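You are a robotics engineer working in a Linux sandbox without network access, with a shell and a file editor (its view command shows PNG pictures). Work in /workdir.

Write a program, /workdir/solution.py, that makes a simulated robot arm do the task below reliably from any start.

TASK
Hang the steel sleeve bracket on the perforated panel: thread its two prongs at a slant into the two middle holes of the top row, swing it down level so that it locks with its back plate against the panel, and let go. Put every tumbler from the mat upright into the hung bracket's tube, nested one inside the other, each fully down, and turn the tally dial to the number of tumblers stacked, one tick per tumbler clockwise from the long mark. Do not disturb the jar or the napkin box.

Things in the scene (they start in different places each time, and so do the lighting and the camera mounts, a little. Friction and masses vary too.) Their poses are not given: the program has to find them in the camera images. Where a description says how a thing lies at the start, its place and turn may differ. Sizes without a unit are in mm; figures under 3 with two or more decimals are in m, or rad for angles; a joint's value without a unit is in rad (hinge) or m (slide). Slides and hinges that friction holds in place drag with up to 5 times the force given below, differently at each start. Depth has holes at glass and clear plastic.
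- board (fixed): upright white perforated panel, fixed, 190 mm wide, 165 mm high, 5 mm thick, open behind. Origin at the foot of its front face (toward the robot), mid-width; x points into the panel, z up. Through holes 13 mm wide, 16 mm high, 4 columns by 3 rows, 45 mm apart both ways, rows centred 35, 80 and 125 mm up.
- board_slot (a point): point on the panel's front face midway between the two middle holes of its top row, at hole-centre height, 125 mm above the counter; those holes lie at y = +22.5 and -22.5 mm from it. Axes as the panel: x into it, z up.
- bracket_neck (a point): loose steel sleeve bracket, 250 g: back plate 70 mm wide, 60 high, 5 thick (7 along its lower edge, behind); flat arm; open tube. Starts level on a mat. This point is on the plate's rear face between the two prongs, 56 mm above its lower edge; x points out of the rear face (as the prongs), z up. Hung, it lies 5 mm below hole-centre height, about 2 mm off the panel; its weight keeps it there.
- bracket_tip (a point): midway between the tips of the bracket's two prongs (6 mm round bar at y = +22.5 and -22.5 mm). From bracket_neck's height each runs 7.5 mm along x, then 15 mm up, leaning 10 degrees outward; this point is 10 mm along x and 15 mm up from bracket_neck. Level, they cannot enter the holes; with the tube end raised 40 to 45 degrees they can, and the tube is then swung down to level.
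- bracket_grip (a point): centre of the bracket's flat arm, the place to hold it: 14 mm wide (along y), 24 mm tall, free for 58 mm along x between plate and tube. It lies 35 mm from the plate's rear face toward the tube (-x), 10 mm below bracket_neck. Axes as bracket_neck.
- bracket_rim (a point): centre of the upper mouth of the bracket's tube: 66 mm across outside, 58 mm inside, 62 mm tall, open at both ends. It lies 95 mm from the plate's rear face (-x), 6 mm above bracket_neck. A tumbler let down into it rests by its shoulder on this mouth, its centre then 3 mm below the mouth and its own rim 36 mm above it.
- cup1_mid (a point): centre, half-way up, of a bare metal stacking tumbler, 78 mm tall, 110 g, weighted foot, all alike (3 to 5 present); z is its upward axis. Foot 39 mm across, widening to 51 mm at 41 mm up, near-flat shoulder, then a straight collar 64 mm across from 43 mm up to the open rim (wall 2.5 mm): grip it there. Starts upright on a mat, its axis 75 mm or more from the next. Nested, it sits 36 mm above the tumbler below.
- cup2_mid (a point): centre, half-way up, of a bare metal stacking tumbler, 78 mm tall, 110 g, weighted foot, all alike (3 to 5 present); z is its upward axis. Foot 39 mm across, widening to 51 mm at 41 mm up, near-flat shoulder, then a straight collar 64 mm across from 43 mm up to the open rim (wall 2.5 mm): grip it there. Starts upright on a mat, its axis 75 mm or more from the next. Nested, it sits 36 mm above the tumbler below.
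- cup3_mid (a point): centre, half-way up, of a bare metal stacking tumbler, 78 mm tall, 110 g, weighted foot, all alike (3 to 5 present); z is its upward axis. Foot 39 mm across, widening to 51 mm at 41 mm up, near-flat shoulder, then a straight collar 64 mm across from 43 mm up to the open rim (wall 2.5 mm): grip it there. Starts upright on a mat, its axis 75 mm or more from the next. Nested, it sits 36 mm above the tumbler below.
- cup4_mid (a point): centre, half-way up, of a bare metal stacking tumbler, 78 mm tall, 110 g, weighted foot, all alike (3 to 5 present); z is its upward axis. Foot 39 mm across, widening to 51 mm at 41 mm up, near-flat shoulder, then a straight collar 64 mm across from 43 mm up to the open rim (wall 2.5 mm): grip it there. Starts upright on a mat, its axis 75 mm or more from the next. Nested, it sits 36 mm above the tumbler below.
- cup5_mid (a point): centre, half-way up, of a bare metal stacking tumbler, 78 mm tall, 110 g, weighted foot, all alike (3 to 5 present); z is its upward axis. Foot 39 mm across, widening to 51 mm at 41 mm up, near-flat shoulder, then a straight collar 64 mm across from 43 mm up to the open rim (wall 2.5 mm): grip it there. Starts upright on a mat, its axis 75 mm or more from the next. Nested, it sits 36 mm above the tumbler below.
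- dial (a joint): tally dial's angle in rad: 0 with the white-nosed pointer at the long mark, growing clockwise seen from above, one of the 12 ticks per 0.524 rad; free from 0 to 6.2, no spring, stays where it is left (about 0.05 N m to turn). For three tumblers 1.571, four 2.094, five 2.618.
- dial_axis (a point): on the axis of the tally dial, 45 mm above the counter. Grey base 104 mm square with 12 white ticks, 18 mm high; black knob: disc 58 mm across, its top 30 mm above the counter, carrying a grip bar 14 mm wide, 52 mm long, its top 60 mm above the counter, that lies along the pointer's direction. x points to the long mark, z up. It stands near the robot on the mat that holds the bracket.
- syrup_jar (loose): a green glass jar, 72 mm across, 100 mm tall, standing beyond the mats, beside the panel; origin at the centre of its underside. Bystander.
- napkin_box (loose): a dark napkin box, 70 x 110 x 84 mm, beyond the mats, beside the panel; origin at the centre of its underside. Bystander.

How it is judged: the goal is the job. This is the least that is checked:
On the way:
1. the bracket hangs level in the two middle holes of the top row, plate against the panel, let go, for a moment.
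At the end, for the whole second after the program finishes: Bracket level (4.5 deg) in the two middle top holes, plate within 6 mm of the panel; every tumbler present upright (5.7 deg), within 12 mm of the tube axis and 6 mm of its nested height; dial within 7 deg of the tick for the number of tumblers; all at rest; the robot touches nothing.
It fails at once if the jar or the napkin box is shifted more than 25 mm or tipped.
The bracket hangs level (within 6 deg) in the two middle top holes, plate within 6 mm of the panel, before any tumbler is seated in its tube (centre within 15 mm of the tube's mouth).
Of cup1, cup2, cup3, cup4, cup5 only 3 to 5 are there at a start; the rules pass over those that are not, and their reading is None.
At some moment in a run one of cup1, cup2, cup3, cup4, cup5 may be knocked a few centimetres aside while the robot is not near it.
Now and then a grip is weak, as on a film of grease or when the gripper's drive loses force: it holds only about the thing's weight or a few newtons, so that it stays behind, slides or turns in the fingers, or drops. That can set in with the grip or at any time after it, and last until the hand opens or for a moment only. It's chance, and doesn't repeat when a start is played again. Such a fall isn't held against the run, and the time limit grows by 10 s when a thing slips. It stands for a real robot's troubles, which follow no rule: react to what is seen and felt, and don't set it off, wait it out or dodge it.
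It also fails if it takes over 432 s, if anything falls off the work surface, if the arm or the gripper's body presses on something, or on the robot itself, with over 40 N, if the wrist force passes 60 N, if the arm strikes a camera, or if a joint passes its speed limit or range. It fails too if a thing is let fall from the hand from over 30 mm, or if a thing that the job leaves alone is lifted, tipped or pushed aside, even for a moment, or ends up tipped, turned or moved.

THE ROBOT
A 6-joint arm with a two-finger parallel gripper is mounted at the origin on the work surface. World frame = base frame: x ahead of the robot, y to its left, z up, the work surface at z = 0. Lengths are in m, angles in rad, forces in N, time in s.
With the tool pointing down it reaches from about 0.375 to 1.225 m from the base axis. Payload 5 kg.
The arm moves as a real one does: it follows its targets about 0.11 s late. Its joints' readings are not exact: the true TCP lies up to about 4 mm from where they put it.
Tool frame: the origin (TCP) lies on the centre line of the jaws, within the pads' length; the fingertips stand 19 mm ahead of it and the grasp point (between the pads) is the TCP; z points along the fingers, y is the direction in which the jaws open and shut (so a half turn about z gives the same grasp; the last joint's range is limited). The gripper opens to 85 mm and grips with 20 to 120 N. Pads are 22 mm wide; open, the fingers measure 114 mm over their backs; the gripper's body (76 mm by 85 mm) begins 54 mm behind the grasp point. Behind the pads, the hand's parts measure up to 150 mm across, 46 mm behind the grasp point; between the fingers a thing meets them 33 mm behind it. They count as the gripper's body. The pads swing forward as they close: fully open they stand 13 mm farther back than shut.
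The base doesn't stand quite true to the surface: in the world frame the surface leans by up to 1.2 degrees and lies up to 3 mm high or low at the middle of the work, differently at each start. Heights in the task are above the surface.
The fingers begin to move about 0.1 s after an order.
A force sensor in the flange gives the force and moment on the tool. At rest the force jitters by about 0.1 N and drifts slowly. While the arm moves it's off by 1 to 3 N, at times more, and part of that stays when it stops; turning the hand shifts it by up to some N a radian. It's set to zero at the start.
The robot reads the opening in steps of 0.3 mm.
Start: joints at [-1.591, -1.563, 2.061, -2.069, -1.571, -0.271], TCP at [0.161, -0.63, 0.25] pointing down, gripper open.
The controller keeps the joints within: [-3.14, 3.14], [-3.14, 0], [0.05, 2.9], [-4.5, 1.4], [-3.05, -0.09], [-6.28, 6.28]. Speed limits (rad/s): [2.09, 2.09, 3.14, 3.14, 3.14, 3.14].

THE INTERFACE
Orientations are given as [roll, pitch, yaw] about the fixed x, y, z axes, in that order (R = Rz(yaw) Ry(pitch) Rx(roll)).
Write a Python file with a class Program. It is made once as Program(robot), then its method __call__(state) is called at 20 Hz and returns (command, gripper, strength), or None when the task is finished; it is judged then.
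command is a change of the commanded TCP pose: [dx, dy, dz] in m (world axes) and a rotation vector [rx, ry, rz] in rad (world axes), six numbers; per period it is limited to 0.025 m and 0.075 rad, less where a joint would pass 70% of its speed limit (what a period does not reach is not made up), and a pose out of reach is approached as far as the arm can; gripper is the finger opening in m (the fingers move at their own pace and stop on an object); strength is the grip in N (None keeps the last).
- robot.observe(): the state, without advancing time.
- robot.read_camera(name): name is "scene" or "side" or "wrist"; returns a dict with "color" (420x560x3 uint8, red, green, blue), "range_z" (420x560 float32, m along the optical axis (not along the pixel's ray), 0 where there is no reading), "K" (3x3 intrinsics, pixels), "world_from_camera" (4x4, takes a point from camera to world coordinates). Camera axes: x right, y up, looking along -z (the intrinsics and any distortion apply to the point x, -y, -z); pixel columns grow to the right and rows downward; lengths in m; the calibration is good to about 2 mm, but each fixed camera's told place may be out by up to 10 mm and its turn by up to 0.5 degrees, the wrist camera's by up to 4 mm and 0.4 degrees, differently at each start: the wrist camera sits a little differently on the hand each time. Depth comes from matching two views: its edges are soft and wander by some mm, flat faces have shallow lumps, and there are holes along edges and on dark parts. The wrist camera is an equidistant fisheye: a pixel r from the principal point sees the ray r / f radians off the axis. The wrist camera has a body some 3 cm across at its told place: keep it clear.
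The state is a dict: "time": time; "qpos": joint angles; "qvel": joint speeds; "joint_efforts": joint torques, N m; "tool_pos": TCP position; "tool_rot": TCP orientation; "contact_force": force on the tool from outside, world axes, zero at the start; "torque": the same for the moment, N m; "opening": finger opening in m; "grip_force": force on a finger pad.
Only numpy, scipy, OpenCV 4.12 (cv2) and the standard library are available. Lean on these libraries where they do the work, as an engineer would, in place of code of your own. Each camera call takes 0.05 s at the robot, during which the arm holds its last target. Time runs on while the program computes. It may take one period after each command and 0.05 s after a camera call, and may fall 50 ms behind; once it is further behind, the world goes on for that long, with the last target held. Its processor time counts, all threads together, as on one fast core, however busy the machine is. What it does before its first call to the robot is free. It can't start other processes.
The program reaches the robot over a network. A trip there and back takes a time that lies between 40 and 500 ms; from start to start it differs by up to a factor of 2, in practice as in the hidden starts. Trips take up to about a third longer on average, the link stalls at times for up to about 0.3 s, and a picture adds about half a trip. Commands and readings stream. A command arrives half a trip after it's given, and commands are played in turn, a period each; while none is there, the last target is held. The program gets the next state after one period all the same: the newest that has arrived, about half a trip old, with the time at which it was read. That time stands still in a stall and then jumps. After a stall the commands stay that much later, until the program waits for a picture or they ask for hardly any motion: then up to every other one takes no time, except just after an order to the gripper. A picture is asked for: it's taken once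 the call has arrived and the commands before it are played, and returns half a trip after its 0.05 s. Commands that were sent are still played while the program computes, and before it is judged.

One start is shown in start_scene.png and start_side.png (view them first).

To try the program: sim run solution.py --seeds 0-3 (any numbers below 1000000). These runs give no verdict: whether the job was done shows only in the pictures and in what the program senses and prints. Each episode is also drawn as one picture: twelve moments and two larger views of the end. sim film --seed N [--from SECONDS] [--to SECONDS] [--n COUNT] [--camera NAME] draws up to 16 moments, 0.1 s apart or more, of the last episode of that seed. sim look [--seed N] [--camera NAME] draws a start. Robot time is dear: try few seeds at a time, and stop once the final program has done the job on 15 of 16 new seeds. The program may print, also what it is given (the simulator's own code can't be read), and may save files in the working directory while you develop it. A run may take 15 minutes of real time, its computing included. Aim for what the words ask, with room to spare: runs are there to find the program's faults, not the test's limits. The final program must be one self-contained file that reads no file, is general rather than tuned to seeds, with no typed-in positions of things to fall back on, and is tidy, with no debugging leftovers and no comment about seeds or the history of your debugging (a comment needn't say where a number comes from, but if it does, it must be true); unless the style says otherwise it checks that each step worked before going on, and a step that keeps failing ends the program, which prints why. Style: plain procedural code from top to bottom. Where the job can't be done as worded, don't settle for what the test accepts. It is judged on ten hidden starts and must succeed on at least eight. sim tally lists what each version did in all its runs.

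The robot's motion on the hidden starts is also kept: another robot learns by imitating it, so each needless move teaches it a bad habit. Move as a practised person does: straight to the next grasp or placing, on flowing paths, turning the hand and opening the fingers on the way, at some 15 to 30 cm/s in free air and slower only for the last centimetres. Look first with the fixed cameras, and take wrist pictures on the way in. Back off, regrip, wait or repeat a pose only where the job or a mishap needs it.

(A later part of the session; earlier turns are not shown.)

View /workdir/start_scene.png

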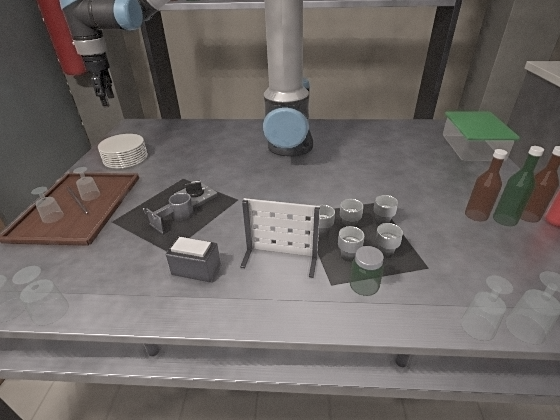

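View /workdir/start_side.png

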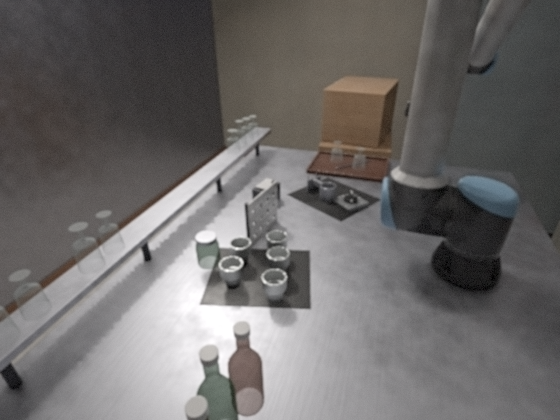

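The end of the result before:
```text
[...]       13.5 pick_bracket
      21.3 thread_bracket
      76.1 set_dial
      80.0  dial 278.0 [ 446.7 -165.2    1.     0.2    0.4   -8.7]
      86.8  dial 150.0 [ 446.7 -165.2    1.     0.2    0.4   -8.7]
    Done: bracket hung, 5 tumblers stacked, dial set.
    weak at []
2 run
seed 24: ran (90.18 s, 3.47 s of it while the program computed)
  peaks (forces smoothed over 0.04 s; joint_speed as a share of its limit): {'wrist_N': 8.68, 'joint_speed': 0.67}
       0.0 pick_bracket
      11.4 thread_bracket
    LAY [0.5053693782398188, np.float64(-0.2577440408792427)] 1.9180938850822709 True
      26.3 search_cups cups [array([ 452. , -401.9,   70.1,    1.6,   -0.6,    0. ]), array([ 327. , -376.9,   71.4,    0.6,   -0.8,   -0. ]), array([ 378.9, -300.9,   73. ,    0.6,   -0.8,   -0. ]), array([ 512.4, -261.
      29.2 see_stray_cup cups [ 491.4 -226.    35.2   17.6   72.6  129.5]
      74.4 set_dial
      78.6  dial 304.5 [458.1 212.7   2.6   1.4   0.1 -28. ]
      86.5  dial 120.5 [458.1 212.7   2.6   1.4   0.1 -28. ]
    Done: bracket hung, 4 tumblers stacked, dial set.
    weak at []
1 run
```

```bash
cd /workdir; grep -E "^seed 22" -A0 alllog | tail -1; ls -t pics | head -4; cp pics/$(ls -t pics | grep _22.png | head -1) b.png; awk 'length>112' solution.py | wc -l; sed -n '/^# -.* motion/,$p' solution.py
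```

View /workdir/b.png

```text
seed 22 drawn, picture: /workdir/pics/film_54_22.png
film_55_24.png
film_54_22.png
film_54_20.png
film_52_23.png
1
# ---------------------------------------------------------------- motion

def send(cell, step):
    cell.hand = stepped(cell.hand, step)
    cell.state = yield step, cell.opening, cell.strength


def hold(cell, periods):
    for _ in range(periods):
        yield from send(cell, np.zeros(6))


def catch_up(cell, distance):
    """Hold until the readings, which come late, show the hand this close to its target."""
    for _ in range(30):
        if norm(cell.state["tool_pos"] - cell.hand[:3, 3]) < distance:
            return
        yield from hold(cell, 1)


def glide(cell, way, stop=None):
    """Flow through (pose, speed) waypoints with rounded corners. False if `stop` ended it."""
    poses = [cell.hand] + [T for T, _ in way]
    steps = [step_between(A, B) for A, B in zip(poses, poses[1:])]
    times = np.cumsum([0] + [max(norm(step[:3]) / speed, norm(step[3:]) / TURN_RATE, 1e-4)
                             for step, (_, speed) in zip(steps, way)])
    rows = []
    for at in np.interp(np.arange(0, times[-1] + PERIOD, PERIOD), times, np.arange(len(times))):
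        leg = min(int(at), len(steps) - 1)
        rows.append(stepped(poses[leg], steps[leg] * (at - leg))[:3])
    rows = ndimage.convolve1d(np.pad(rows, ((4, 4), (0, 0), (0, 0)), "edge"), EASING, axis=0, mode="nearest")
    for row in rows[1:]:
        u, _, vt = np.linalg.svd(row[:, :3])
        target = np.eye(4)
        target[:3, :3], target[:3, 3] = u @ vt, row[:, 3]
        step = step_between(cell.hand, target)
        yield from send(cell, step)
        if stop and stop():
            if norm(step[:3]) > 1.1 * NEAR * PERIOD:
                for share in (0.7, 0.4, 0.15):
                    yield from send(cell, step * share)
            return False
    return True


def pushed(cell, limit, periods=10):
    """A test for `glide`: has the force on the hand changed by `limit` within the last periods?

    The window keeps out the slow shift of the sensor's zero as the hand turns.
    """
    forces = []

    def test():
        forces.append(np.array(cell.state["contact_force"]))
        return norm(forces[-1] - np.array(forces[-periods:]), axis=1).max() > limit

    return test


def holds(cell, width):
    return abs(cell.state["opening"] - width) < 0.006


def grips_firmly(cell):
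    return cell.state["grip_force"] > 0.65 * cell.strength


def clearance(points, tops):
    """Least sideways gap between the points and the obstacles that reach up to them."""
    gaps = cdist(points[:, :2], tops[:, :2])
    return gaps[tops[:, 2] > points[:, 2:] - 0.008].min(initial=1.0)


def route(cell, start, goal, load=NO_LOAD):
    """Waypoints of the lowest arch that clears all obstacles; it ends above a goal that is too tight."""
    body, tops = np.vstack([hand_points(max(cell.opening, 0.064)), load]), obstacles(cell)
    whole = step_between(start, goal)
    shares = np.linspace(0, 1, 3 + int(max(norm(whole[:2]) / 0.02, norm(whole[3:]) / 0.2)))
    keep_out = min(BASE_KEEP_OUT, norm(start[:2, 3]), norm(goal[:2, 3]))
    poses, needed = [], []
    for share in shares:
        T = stepped(start, whole * share)
        T[:2, 3] *= max(1, keep_out / norm(T[:2, 3]))
        points = np.vstack([apply(T, body), arm_points(T)])
        close = tops[(norm(tops[:, :2] - T[:2, 3], axis=1) < 0.2) | (tops[:, 2] > 0.14)]
        lack = close[:, 2] + MARGIN - points[:, 2:]
        poses.append(T)
        needed.append(lack[cdist(points[:, :2], close[:, :2]) < MARGIN].max(initial=0.0))
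    arch = np.array(needed)
    for i in range(len(arch)):
        for j in range(i + 2, len(arch)):
            arch[i:j + 1] = np.maximum(arch[i:j + 1], np.linspace(needed[i], needed[j], j - i + 1))
    way = [(raised(T, lift), FAST) for T, lift in zip(poses, arch)]
    if clearance(np.vstack([apply(goal, body), arm_points(goal)]), tops) > 0.003:
        way.append((goal, NEAR))
    return way


def open_fingers(cell, opening):
    """Open the fingers and wait until they are off what they held, or well apart if it was nothing."""
    cell.opening = opening
    yield from hold(cell, 5 if cell.state["opening"] > 0.005 else 11)


def close_fingers(cell, strength):
    """Close the fingers and wait until the readings show that they have come to stand."""
    cell.opening, cell.strength = 0.0, strength
    history = [cell.state]
    while cell.state["time"] < history[0]["time"] + 3:
        yield from hold(cell, 1)
        history.append(cell.state)
        openings = [state["opening"] for state in history]
        earlier = [state["opening"] for state in history if state["time"] <= cell.state["time"] - 0.09]
        if earlier and openings[-1] < max(openings) - 0.004 and abs(openings[-1] - earlier[-1]) < 0.0005:
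            return


def grasp(cell, way, width, strength):
    """Follow `way` down to a thing and close on it, once more if the grip feels weak.

    If the thing is not held in the end, the hand reopens and backs out the way it came.
    """
    start, opening = cell.hand, cell.opening
    if (yield from glide(cell, way, pushed(cell, 15))):
        for _ in range(2):
            yield from close_fingers(cell, strength)
            found = holds(cell, width)
            if found and grips_firmly(cell):
                return True
            yield from open_fingers(cell, opening)
            yield from hold(cell, 5)
            if not found:
                break
    above = [(T, NEAR) for T, _ in way[::-1] if T[2, 3] > cell.hand[2, 3]]
    yield from glide(cell, above + [(start, NEAR)])
    return False


# ---------------------------------------------------------------- bracket

def neck_pose(cell, degrees, x, z):
    return cell.panel @ pose([x * MM, 0, z * MM], pitch=degrees * DEG)


def drop_panel_points(cell, view):
    x, y, _ = apply(inv(cell.panel), view.points).T
    view.points = view.points[(x < -0.004) | (x > 0.03) | (abs(y) > 0.1)]


def see_panel(cell, view):
    """Refine the panel's pose, and with it the depth scale. False if the picture does not match."""
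    face = fit_model(view, PANEL, cell.panel, 0.02, (0.01, 0.01, 0.2), (0.025, 0.008, 0.003), ()).pose
    x, y, z = apply(inv(face), view.points).T
    on_face = (abs(x) < 0.003) & (abs(y) < 0.13) & (abs(z) < 0.04)
    if on_face.sum() < 1000:
        return False
    centred = face @ pose([0, np.percentile(y[on_face], [0.5, 99.5]).mean(), 0])
    panel = fit_model(view, PANEL, centred, 0.01, 0.03, (0.003,), (8, 5, 2.5), stretch=0.02)
    if panel.edge_share < 0.6:
        return False
    cell.panel = panel.pose
    cell.depth_scale *= panel.scale
    eye = view.camera[:3, 3]
    view.points = eye + (view.points - eye) * panel.scale
    return True


def see_loose_bracket(cell, view):
    """Pose of the bracket on the counter, level or as it fell, or None."""
    points = apply(inv(view.counter), view.points)
    score, level = find_bracket(points)
    fit = fit_model(view, BRACKET, view.counter @ level, (0.01, 0.01, 0.002), (0.003, 0.003, 0.2))
    if score > 1.0 and fit.edge_share > 0.4:
        return fit.pose
    drop_panel_points(cell, view)
    points = apply(inv(view.counter), view.points)
    groups = lumps(points, apply(inv(view.counter), obstacles(cell, without=cell.bracket)), 0.012)
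    guesses = [level]
    if groups:
        group = min(groups, key=lambda group: norm(group[:, :2].mean(0) - cell.bracket[:2, 3]))[:, :2]
        axis = np.linalg.svd(group - group.mean(0), full_matrices=False)[2][0]
        ends = np.percentile((group - group.mean(0)) @ axis, [1, 99])
        centre = group.mean(0) + axis * ends.mean()
        guesses += [pose([*centre, 0.036], roll=roll, yaw=np.arctan2(axis[1], axis[0]) + yaw)
                    @ pose([0.06, 0, 0.022]) for yaw in (0, np.pi) for roll in np.arange(4) * np.pi / 2]
    fit = max((fit_model(view, BRACKET, view.counter @ guess, 0.02, 0.3, (0.025, 0.012, 0.006, 0.003))
               for guess in guesses), key=lambda fit: fit.support)
    matches = fit.edge_share > 0.4 or tilt(fit.pose, view.counter) > 45 * DEG
    return fit.pose if fit.support > 1500 and matches else None


def pick_bracket(cell):
    """Grasp the bracket where it stands; False if that failed."""
    cell.opening = BRACKET_OPENING
    yield from glide(cell, route(cell, cell.hand, backed(cell.bracket @ BRACKET_GRASP, 0.14)))
    bracket = see_loose_bracket(cell, (yield from look_past_hand(cell)))
    if bracket is None:
        search_bracket(cell, (cell.bracket @ BRACKET_GRASP)[:3, 3])
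        return False
    cell.bracket, hand = bracket, bracket @ BRACKET_GRASP
    if tilt(bracket, cell.counter) > 45 * DEG:
        raise Failure("the bracket fell over")
    room = clearance(apply(hand, hand_points(BRACKET_OPENING)), obstacles(cell, without=bracket))
    if room < 0.002 or not reachable(hand):
        raise Failure("the bracket stands where the hand cannot get at it")
    way = route(cell, cell.hand, backed(hand, 0.08)) + [(backed(hand, 0.015), NEAR), (hand, 1.5 * SLOW)]
    return (yield from grasp(cell, way, ARM_WIDTH, BRACKET_STRENGTH))


def search_bracket(cell, last_place):
    """Guess, with the fixed cameras, where a bracket that got away near `last_place` has landed."""
    cell.bracket = None
    points, groups, counter = search_counter(cell)
    score, bracket = find_bracket(points)
    if score < 1.0:
        centre = min((group[:, :2].mean(0) for group in groups), default=last_place[:2],
                     key=lambda centre: norm(centre - last_place[:2]))
        bracket = pose([*centre, NECK_HEIGHT], yaw=heading(cell.hand)) @ pose([-BRACKET_GRASP[0, 3], 0, 0])
    cell.bracket = counter @ bracket


def see_held_bracket(view, held):
    x, y, z = apply(inv(view.hand), view.points).T
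    beside_fingers = (x > 0.022) | (z > 0.022) | (abs(y) < 0.005) & (z > -0.025)
    view.points = view.points[beside_fingers & (z > -0.05) & (norm([x, y, z], axis=0) < 0.07)]
    return see_held(view, BRACKET, held, (0, 10, 20), (-10, 5, 20, 35, 50))


def put_back_bracket(cell, held, place, doubt):
    """Stand a badly held bracket on the counter again, feeling for it over the last `doubt` of height."""
    hand = place @ inv(held)
    load = np.vstack([apply(held, BRACKET_BOTTOM), apply(inv(BRACKET_GRASP), BRACKET_BOTTOM)])
    way = route(cell, cell.hand, raised(hand, 0.07), load) + [(raised(hand, doubt), 2 * SLOW)]
    if (yield from glide(cell, way, lambda: not holds(cell, ARM_WIDTH))):
        yield from catch_up(cell, MM)
        touched = pushed(cell, 6)
        yield from glide(cell, [(hand, CREEP)], lambda: touched() or not holds(cell, ARM_WIDTH))
    yield from open_fingers(cell, BRACKET_OPENING)
    yield from glide(cell, [(backed(cell.hand, 0.06), NEAR)])


def thread_bracket(cell, held):
    """Thread the prongs and swing the bracket level. False if it had to be backed out instead.

    Resistance during the swing means that the bracket has slipped and already hangs.
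    """
    way = [(neck_pose(cell, *stage) @ inv(held), speed * MM) for *stage, speed in THREADING]
    tilted, blocked, trail = way[0][0], pushed(cell, 14), [cell.hand]

    def hooked(hand):
        return tilt(hand, tilted) > 2 * DEG and (inv(cell.panel) @ hand @ held)[0, 3] > -0.008

    def stop():
        trail.append(cell.hand)
        return blocked() or not holds(cell, ARM_WIDTH) or not (grips_firmly(cell) or hooked(cell.hand))

    if (yield from glide(cell, way, stop)) or not holds(cell, ARM_WIDTH):
        return True
    if hooked(pose(cell.state["tool_pos"], *cell.state["tool_rot"])):
        return True
    way_out = [(T, max(0.02, norm(T[:3, 3] - after[:3, 3]) / PERIOD)) for T, after in zip(trail, trail[1:])]
    yield from glide(cell, way_out[::-1])
    return False


def bring_bracket_to_panel(cell, stand):
    """Carry the grasped bracket to the panel and hook it in.

    False if it got away or was put back at `stand` instead; `cell.bracket` then says where it is.
    """
    held, cell.bracket = inv(BRACKET_GRASP), None
    lifted = raised(cell.hand, 0.035)
    way = route(cell, lifted, neck_pose(cell, 0, -60, 25) @ inv(held), apply(held, BRACKET_BOTTOM))
    yield from glide(cell, [(lifted, NEAR)] + way, lambda: not holds(cell, ARM_WIDTH))
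    seen = held
    for _ in range(3):
        if not holds(cell, ARM_WIDTH):
            break
        view = yield from look(cell)
        if not see_panel(cell, view):
            continue
        drop_panel_points(cell, view)
        seen = see_held_bracket(view, held)
        if seen is None:
            break
        held, slip = seen, seen @ BRACKET_GRASP
        if not grips_firmly(cell) or tilt(slip, np.eye(4)) > 8 * DEG or norm(slip[:3, 3]) > 0.015:
            break
        if (yield from thread_bracket(cell, held)):
            return True
    if holds(cell, ARM_WIDTH):
        yield from put_back_bracket(cell, held, stand, 0.045 if seen is None else 0.012)
        cell.bracket = stand
    else:
        last_place = cell.state["tool_pos"]
        yield from open_fingers(cell, BRACKET_OPENING)
        search_bracket(cell, last_place)
    return False


def release_bracket(cell):
    """Let go, draw back, and check that the bracket hangs level against the panel. False if it fell."""
    hung = cell.panel @ HUNG
    yield from open_fingers(cell, CUP_OPENING)
    yield from glide(cell, [(backed(cell.hand, 0.04), NEAR), (backed(hung @ BRACKET_GRASP, 0.11), FAST)])
    view = yield from look(cell)
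    drop_panel_points(cell, view)
    fit = fit_model(view, BRACKET, hung, 0.005, 0.05)
    if fit.support < 1500:
        return False
    cell.bracket, off = fit.pose, inv(hung) @ fit.pose
    if (abs(off[:3, 3]) > [0.004, 0.006, 0.004]).any() or tilt(fit.pose, hung) > 4 * DEG:
        raise Failure("the bracket is on the panel but does not hang level against it")
    return True


def hang_bracket(cell):
    stand = None
    for _ in range(TRIES):
        if not (yield from pick_bracket(cell)):
            continue
        stand = cell.bracket if stand is None else stand
        if (yield from bring_bracket_to_panel(cell, stand)):
            if (yield from release_bracket(cell)):
                return
            search_bracket(cell, cell.hand[:3, 3])
    raise Failure("the bracket could not be hung")


# ---------------------------------------------------------------- tumblers

def is_cup(view, cup):
    """Whether a tumbler at this pose accounts for most of what is seen in and just round it."""
    points = apply(inv(cup), view.points)
    points = points[(norm(points[:, :2], axis=1) < 0.036) & (abs(points[:, 2] + 0.033) < 0.045)]
    on_surface = cup_surface(points, apply(inv(cup), view.camera[:3, 3])) < 0.0025
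    return len(points) > 600 and on_surface.mean() > 0.85


def see_cups(cell, view):
    """Bring the list of tumblers on the counter up to date; return the upright ones in view."""
    loose = away_from(view.points, [(cell.bracket @ MOUTH)[:3, 3]], 0.04)
< truncated lines 349-441 >
...ell.opening = CUP_OPENING
    target, hand = choose_cup(cell, cups)
    yield from glide(cell, route(cell, cell.hand, backed(hand, 0.10)))
    view = yield from look_past_hand(cell)
    upright = sorted(see_cups(cell, view), key=lambda cup: norm(cup[:3, 3] - target[:3, 3]))
    if upright and norm(upright[0][:3, 3] - target[:3, 3]) < 0.045:
        cup = upright[0]
    else:
        cup = see_stray_cup(cell, view, target)
        cell.cups = [other for other in cell.cups if other is not target]
        if cup is not None:
            cell.cups.append(cup)
        elif upright and norm(upright[0][:3, 3] - target[:3, 3]) < 0.1:
            cup = upright[0]
        else:
            there = view.points[norm(view.points[:, :2] - target[:2, 3], axis=1) < 0.06]
            there = away_from(there[there[:, 2] > target[2, 3] - 0.04], obstacles(cell), 0.015)
            cell.fixtures = np.vstack([cell.fixtures, highest(there, 0.012, 10)])
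            return None
    beside = away_from(view.points[::3], apply(cup, [[0, 0, 0], [0, 0, -0.03], [0, 0, -0.06]]), 0.038)
    tops = np.vstack([obstacles(cell, without=cup), highest(beside, 0.005, 2)])
    merit, hand = plan_cup_grasp(cell, cup, tops)
    if merit < -0.5:
        raise Failure("a tumbler lies out of reach")
    way = route(cell, cell.hand, backed(hand, 0.055)) + [(backed(hand, 0.015), NEAR), (hand, 1.5 * SLOW)]
    if not (yield from grasp(cell, way, CUP_WIDTH, CUP_STRENGTH)):
        return None
    cell.cups = [other for other in cell.cups if other is not cup]
    return inv(hand) @ cup


def next_seat(cell):
    """Pose of a tumbler nested on the stack."""
    mouth = cell.bracket @ MOUTH
    top = apply(inv(mouth), cell.stack[-1][:3, 3]) if cell.stack else np.zeros(3)
    return mouth @ pose(top + [*np.clip(-top[:2], -MM, MM), NEST_STEP])


def seating_hand(cell, held, seat, height):
    """The hand pose that holds the tumbler this high over its seat, turned no more than needed."""
    cup = (inv(seat) @ cell.hand @ held)[:3, :3]
    now = heading(Rotation.align_vectors([[0, 0, 1]], [cup[:, 2]])[0].as_matrix() @ cup)
    hands = [seat @ pose(yaw=now + turn) @ inv(held) for turn in np.arange(-180, 180, 15) * DEG]
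    tops = away_from(obstacles(cell), [seat[:3, 3]], 0.045)
    return pose(seat[:3, 2] * height) @ best_hand(cell, hands, tops)[1]


def see_held_cup(view, held):
    x, y, z = apply(inv(view.hand), view.points).T
    view.points = view.points[(z > -0.04) & (z < 0.055) & (abs(x) < 0.06) & (abs(y) < 0.029)]
    return see_held(view, CUP, held, (0, 12, 24), (-25, 0, 25))


def check_stack(cell, view):
    """See whether one more tumbler sits in the stack. One that sits askew is listed for regrasping."""
    seat = next_seat(cell)
    points = apply(inv(seat), view.points)
    above_stack = points[(norm(points[:, :2], axis=1) < 0.045) & (points[:, 2] > -0.026), 2]
    if len(above_stack) < 300:
        return False
    fit = fit_model(view, CUP, seat, 0.005, (0.03, 0.03, 1e-5))
    off, proud = inv(seat) @ fit.pose, np.percentile(above_stack, 98)
    if fit.support > 2000 and max(abs(off[2, 3]), proud) < 0.005 and tilt(fit.pose, seat) < 4 * DEG:
        cell.stack.append(fit.pose)
        return True
    guess = seat @ pose([0, 0, proud - 0.005])
    cell.cups.append(fit_model(view, CUP, guess, 0.015, (0.3, 0.3, 1e-5), (0.015, 0.008, 0.003)).pose)
    return False


def seat_cup(cell, held, seat):
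    """From above its seat, let the held tumbler down onto it, let go and draw back."""
    for _ in range(3):
        view = yield from look(cell)
        if not holds(cell, CUP_WIDTH):
            yield from open_fingers(cell, CUP_OPENING)
            return
        seen = see_held_cup(view, held)
        if seen is None:
            continue
        held, hand = seen, seating_hand(cell, seen, seat, 0.001)
        way = [(pose(seat[:3, 2] * height) @ hand, speed)
               for height, speed in ((0.055, NEAR), (0.019, 0.1), (0.0, SLOW))]
        blocked, firm = pushed(cell, 12), grips_firmly(cell)
        seated = yield from glide(cell, way, lambda: blocked() or not holds(cell, CUP_WIDTH)
                                  or grips_firmly(cell) != firm)
        if seated:
            yield from catch_up(cell, 0.006)
        # Fingers that have lost the tumbler may now be shut inside it, and must not open there.
        if seated and holds(cell, CUP_WIDTH):
            yield from open_fingers(cell, CUP_OPENING)
            yield from glide(cell, [(backed(cell.hand, 0.065), NEAR)])
            return
        yield from glide(cell, [(raised(hand, HOVER), NEAR)])
    raise Failure("a tumbler does not go down onto its seat")


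def find_hidden_cup(cell, places):
    """Look with the wrist camera, place by place, for a tumbler that got away."""
    listed = len(cell.cups)
    for place in places:
        target = cell.counter @ pose([*place[:2], CUP_HEIGHT])
        _, hand = plan_cup_grasp(cell, target, obstacles(cell))
        yield from glide(cell, route(cell, cell.hand, backed(hand, 0.15)))
        view = yield from look_past_hand(cell)
        see_cups(cell, view)
        stray = see_stray_cup(cell, view, target) if len(cell.cups) <= listed else None
        if stray is not None:
            cell.cups.append(stray)
        if len(cell.cups) > listed:
            return


def place_cup(cell, held, aside=None):
    """Nest the grasped tumbler in the stack, or stand it at the pose `aside`. True if it is nested.

    Otherwise it is found again, wherever it is, and put back on the list.
    """
    seat = next_seat(cell) if aside is None else aside
    listed, lifted, last_held = len(cell.cups), backed(cell.hand, 0.035), cell.hand[:3, 3]
    hover = seating_hand(cell, held, seat, HOVER)

    def lost_on_the_way():
        nonlocal last_held
        if holds(cell, CUP_WIDTH):
            last_held = cell.state["tool_pos"]
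        return not holds(cell, CUP_WIDTH) and norm(last_held[:2] - hover[:2, 3]) > 0.07

    way = [(lifted, NEAR)] + route(cell, lifted, hover, apply(held, CUP_BOTTOM))
    arrived = yield from glide(cell, way, lost_on_the_way)
    if arrived:
        yield from seat_cup(cell, held, seat)
    else:
        yield from open_fingers(cell, CUP_OPENING)
    view = yield from look_past_hand(cell)
    if arrived and aside is None and check_stack(cell, view):
        return True
    see_cups(cell, view)
    if len(cell.cups) <= listed:
        search_cups(cell)
    if len(cell.cups) <= listed:
        # The panel and the stack hide some of the counter from the fixed cameras.
        beside_tube = apply(cell.panel, [[-0.09, -0.12, 0], [-0.09, 0.12, 0]])
        yield from find_hidden_cup(cell, [last_held, *beside_tube])
    return False


def free_spot(cell):
    """The pose for a tumbler on the counter, nearest to the hand, that is in nothing's way."""
    spots = np.mgrid[0.3:0.66:0.02, -0.44:0.45:0.02, CUP_HEIGHT:1].reshape(3, -1).T
    spots = apply(cell.counter, spots[norm(spots[:, :2], axis=1) > BASE_KEEP_OUT])
    roomy = [apply(cell.panel, PANEL_TOP), apply(cell.panel @ HUNG, BRACKET_TOP),
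             apply(cell.bracket, BRACKET_TOP), apply(cell.dial, DIAL_TOP)]
    spots = away_from(away_from(spots, obstacles(cell), 0.065), np.vstack(roomy), 0.1)
    if not len(spots):
        raise Failure("there is no room to stand a tumbler aside")
    spot = cell.counter.copy()
    spot[:3, 3] = spots[norm(spots - cell.hand[:3, 3], axis=1).argmin()]
    return spot


def clear_hanging_space(cell):
    """Stand aside any tumbler that the bracket would come down on."""
    for _ in range(TRIES):
        bracket = apply(cell.panel @ HUNG, BRACKET_TOP)[:, :2]
        in_the_way = [cup for cup in cell.cups if norm(bracket - cup[:2, 3], axis=1).min() < 0.045]
        if not in_the_way:
            return
        held = yield from pick_cup(cell, in_the_way)
        if held is not None:
            yield from place_cup(cell, held, aside=free_spot(cell))
    raise Failure("a tumbler stays in the bracket's way")


def stack_cups(cell):
    mishaps = 0
    while cell.cups:
        held = yield from pick_cup(cell, cell.cups)
        if held is None or not (yield from place_cup(cell, held)):
            mishaps += 1
            if mishaps > 2 * TRIES:
                raise Failure("tumblers keep failing to reach the stack")
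        if not cell.cups:
            search_cups(cell)


# ---------------------------------------------------------------- dial

def see_dial(cell, view):
    """Pose of the dial, with x toward the long mark, from its ring of ticks."""
    ground = cv2.morphologyEx(view.gray, cv2.MORPH_OPEN, np.ones((15, 15), np.uint8))
    marks = cv2.GaussianBlur(np.clip((view.gray - ground) / (view.gray + 10), 0, 0.4), (0, 0), 1.0)
    ticks = np.array([[r * np.cos(k * TICK), r * np.sin(k * TICK), 0.0185]
                      for k in range(12) for r in (0.0435, 0.046, 0.0485)])

    def whiteness(centres, yaw):
        world = apply(view.counter, np.atleast_2d(centres)[:, None] + apply(pose(yaw=yaw), ticks))
        return sample(marks, project(view, world)[0]).mean(1)

    rough = apply(inv(view.counter), cell.dial[:3, 3]) * [1, 1, 0]
    centres = rough + np.mgrid[-30:31:2, -30:31:2, 0:1].reshape(3, -1).T * MM
    yaws = np.arange(0, 30, 2) * DEG
    scores = np.array([whiteness(centres, yaw) for yaw in yaws])
    i, j = np.unravel_index(scores.argmax(), scores.shape)
    start = np.r_[centres[j, :2] / MM, yaws[i] / DEG]
    best = minimize(lambda x: -whiteness([x[0] * MM, x[1] * MM, 0], x[2] * DEG)[0], start,
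                    method="Nelder-Mead",
                    options={"initial_simplex": start + np.eye(4, 3), "xatol": 0.05, "fatol": 1e-3})
    if -best.fun < 0.12:
        raise Failure("the dial's ticks are not in view")
    centre, yaws = [best.x[0] * MM, best.x[1] * MM, 0], best.x[2] * DEG + TICK * np.arange(12)
    strip = np.array([[[r, side, 18.5] for r in range(37, 51)] for side in (-1.3, 1.3, -5, 5)]) * MM
    frames = [view.counter @ pose(centre, yaw=yaw) for yaw in yaws]
    gray = np.array([sample(view.gray, project(view, apply(frame, strip))[0]) for frame in frames])
    lengths = np.clip(1 - gray[:, 2:].max(1) / (gray[:, :2].min(1) + 1), 0, 0.15).mean(1)
    if lengths.max() < 1.15 * np.sort(lengths)[-2]:
        raise Failure("the dial's long mark does not stand out")
    return frames[lengths.argmax()]


def read_dial(cell, view):
    """The dial's angle, from the white stripe on the pointer's half of the grip bar."""
    angles = np.arange(0, 360, 0.5) * DEG
    lines = np.arange(3, 25, 1.5) + 1j * np.arange(-2, 2.1, 0.4)[:, None]

    def gray(side):
        spots = np.exp(-1j * angles)[:, None, None] * (lines + 1j * side) * MM
        world = apply(cell.dial, np.stack([spots.real, spots.imag, np.full(spots.shape, 0.0605)], -1))
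        return sample(view.gray, project(view, world)[0])

    scores = (np.minimum(gray(-1.3), gray(1.3)) - np.maximum(gray(-3), gray(3))).mean(2).max(1)
    angle = angles[scores.argmax()]
    if scores.max() < max(10, 1.5 * scores[abs(wrap(angles - angle)) > TICK].max()):
        raise Failure("the dial's pointer does not stand out")
    return angle - 2 * np.pi if angle > 6.24 else angle


def plan_knob_grasp(cell, angle, target):
    """Which way round to grasp the bar, so that the whole turn has room and little is turned first."""
    body, now = hand_points(DIAL_OPENING), hand_yaw(cell)
    tops = away_from(obstacles(cell), [cell.dial[:3, 3]], 0.06)
    options = []
    for half_turn in (0, np.pi):
        sweep = [cell.dial @ pose(yaw=half_turn - a) @ DIAL_GRASP for a in np.linspace(angle, target, 13)]
        turn = wrap(heading(sweep[0]) - now)
        room = min(clearance(apply(hand, body), tops) for hand in sweep)
        overwound = max(abs(now + turn), abs(now + turn + angle - target)) > 5.2
        options.append((min(room, 0.015) - 0.002 * abs(turn) - overwound, sweep[0]))
    return max(options, key=lambda option: option[0])[1]


def turn_knob(cell, angle):
    """Turn the grasped knob clockwise; the hand's target gives way to where the knob pulls it."""
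    periods, jammed = int(abs(angle) / (TURN_RATE * PERIOD)) + 1, pushed(cell, 35, periods=200)
    for turn in np.convolve(np.full(periods, -angle / periods), EASING):
        give = np.clip(0.4 * (cell.state["tool_pos"] - cell.hand[:3, 3]), -0.3 * MM, 0.3 * MM)
        yield from send(cell, np.r_[give, cell.dial[:3, 2] * turn])
        if jammed():
            return


def set_dial(cell, count):
    target = count * TICK
    yaw = np.clip(hand_yaw(cell), -1.5, 1.5)
    over_dial = cell.dial @ pose(yaw=yaw - heading(cell.dial)) @ DIAL_GRASP @ pose([-0.04, 0, -0.08])
    yield from glide(cell, route(cell, cell.hand, over_dial))
    view = yield from look(cell)
    cell.dial = see_dial(cell, view)
    for _ in range(TRIES):
        angle = read_dial(cell, view)
        if abs(angle - target) < 3.5 * DEG:
            return
        cell.opening = DIAL_OPENING
        hand = plan_knob_grasp(cell, angle, target)
        way = route(cell, cell.hand, backed(hand, 0.05)) + [(backed(hand, 0.012), NEAR), (hand, 1.5 * SLOW)]
        if (yield from grasp(cell, way, BAR_WIDTH, DIAL_STRENGTH)):
            yield from turn_knob(cell, target - angle)
            yield from open_fingers(cell, CUP_OPENING)
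            yield from glide(cell, [(backed(cell.hand, 0.07), NEAR)])
        view = yield from look(cell)
    raise Failure("the dial does not stay at its tick")


# ---------------------------------------------------------------- the job

def job(robot, state):
    cell = SimpleNamespace(robot=robot, state=state, hand=pose(state["tool_pos"], *state["tool_rot"]),
                           opening=0.085, strength=CUP_STRENGTH, depth_scale=1.0, stack=[])
    survey(cell)
    calibrate_wrist(cell)
    counted = len(cell.cups)
    # The dial comes last, unless the stack would then leave the hand no room to turn it.
    tally = None
    if norm((cell.panel @ HUNG @ MOUTH - cell.dial)[:2, 3]) < 0.135:
        tally = counted
        yield from set_dial(cell, tally)
    yield from clear_hanging_space(cell)
    yield from hang_bracket(cell)
    yield from stack_cups(cell)
    if tally != len(cell.stack):
        yield from set_dial(cell, len(cell.stack))
    if len(cell.stack) < counted:
        raise Failure(f"only {len(cell.stack)} of the {counted} tumblers seen at the start are stacked")
    print(f"Done: bracket hung, {len(cell.stack)} tumblers stacked, dial set.")


class Program:
    def __init__(self, robot):
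        self.robot = robot
        self.steps = None

    def __call__(self, state):
        try:
            if self.steps is None:
                self.steps = job(self.robot, state)
                return next(self.steps)
            return self.steps.send(state)
        except StopIteration:
            return None
        except Failure as failure:
            print(f"Stopped: {failure}.")
            return None
```

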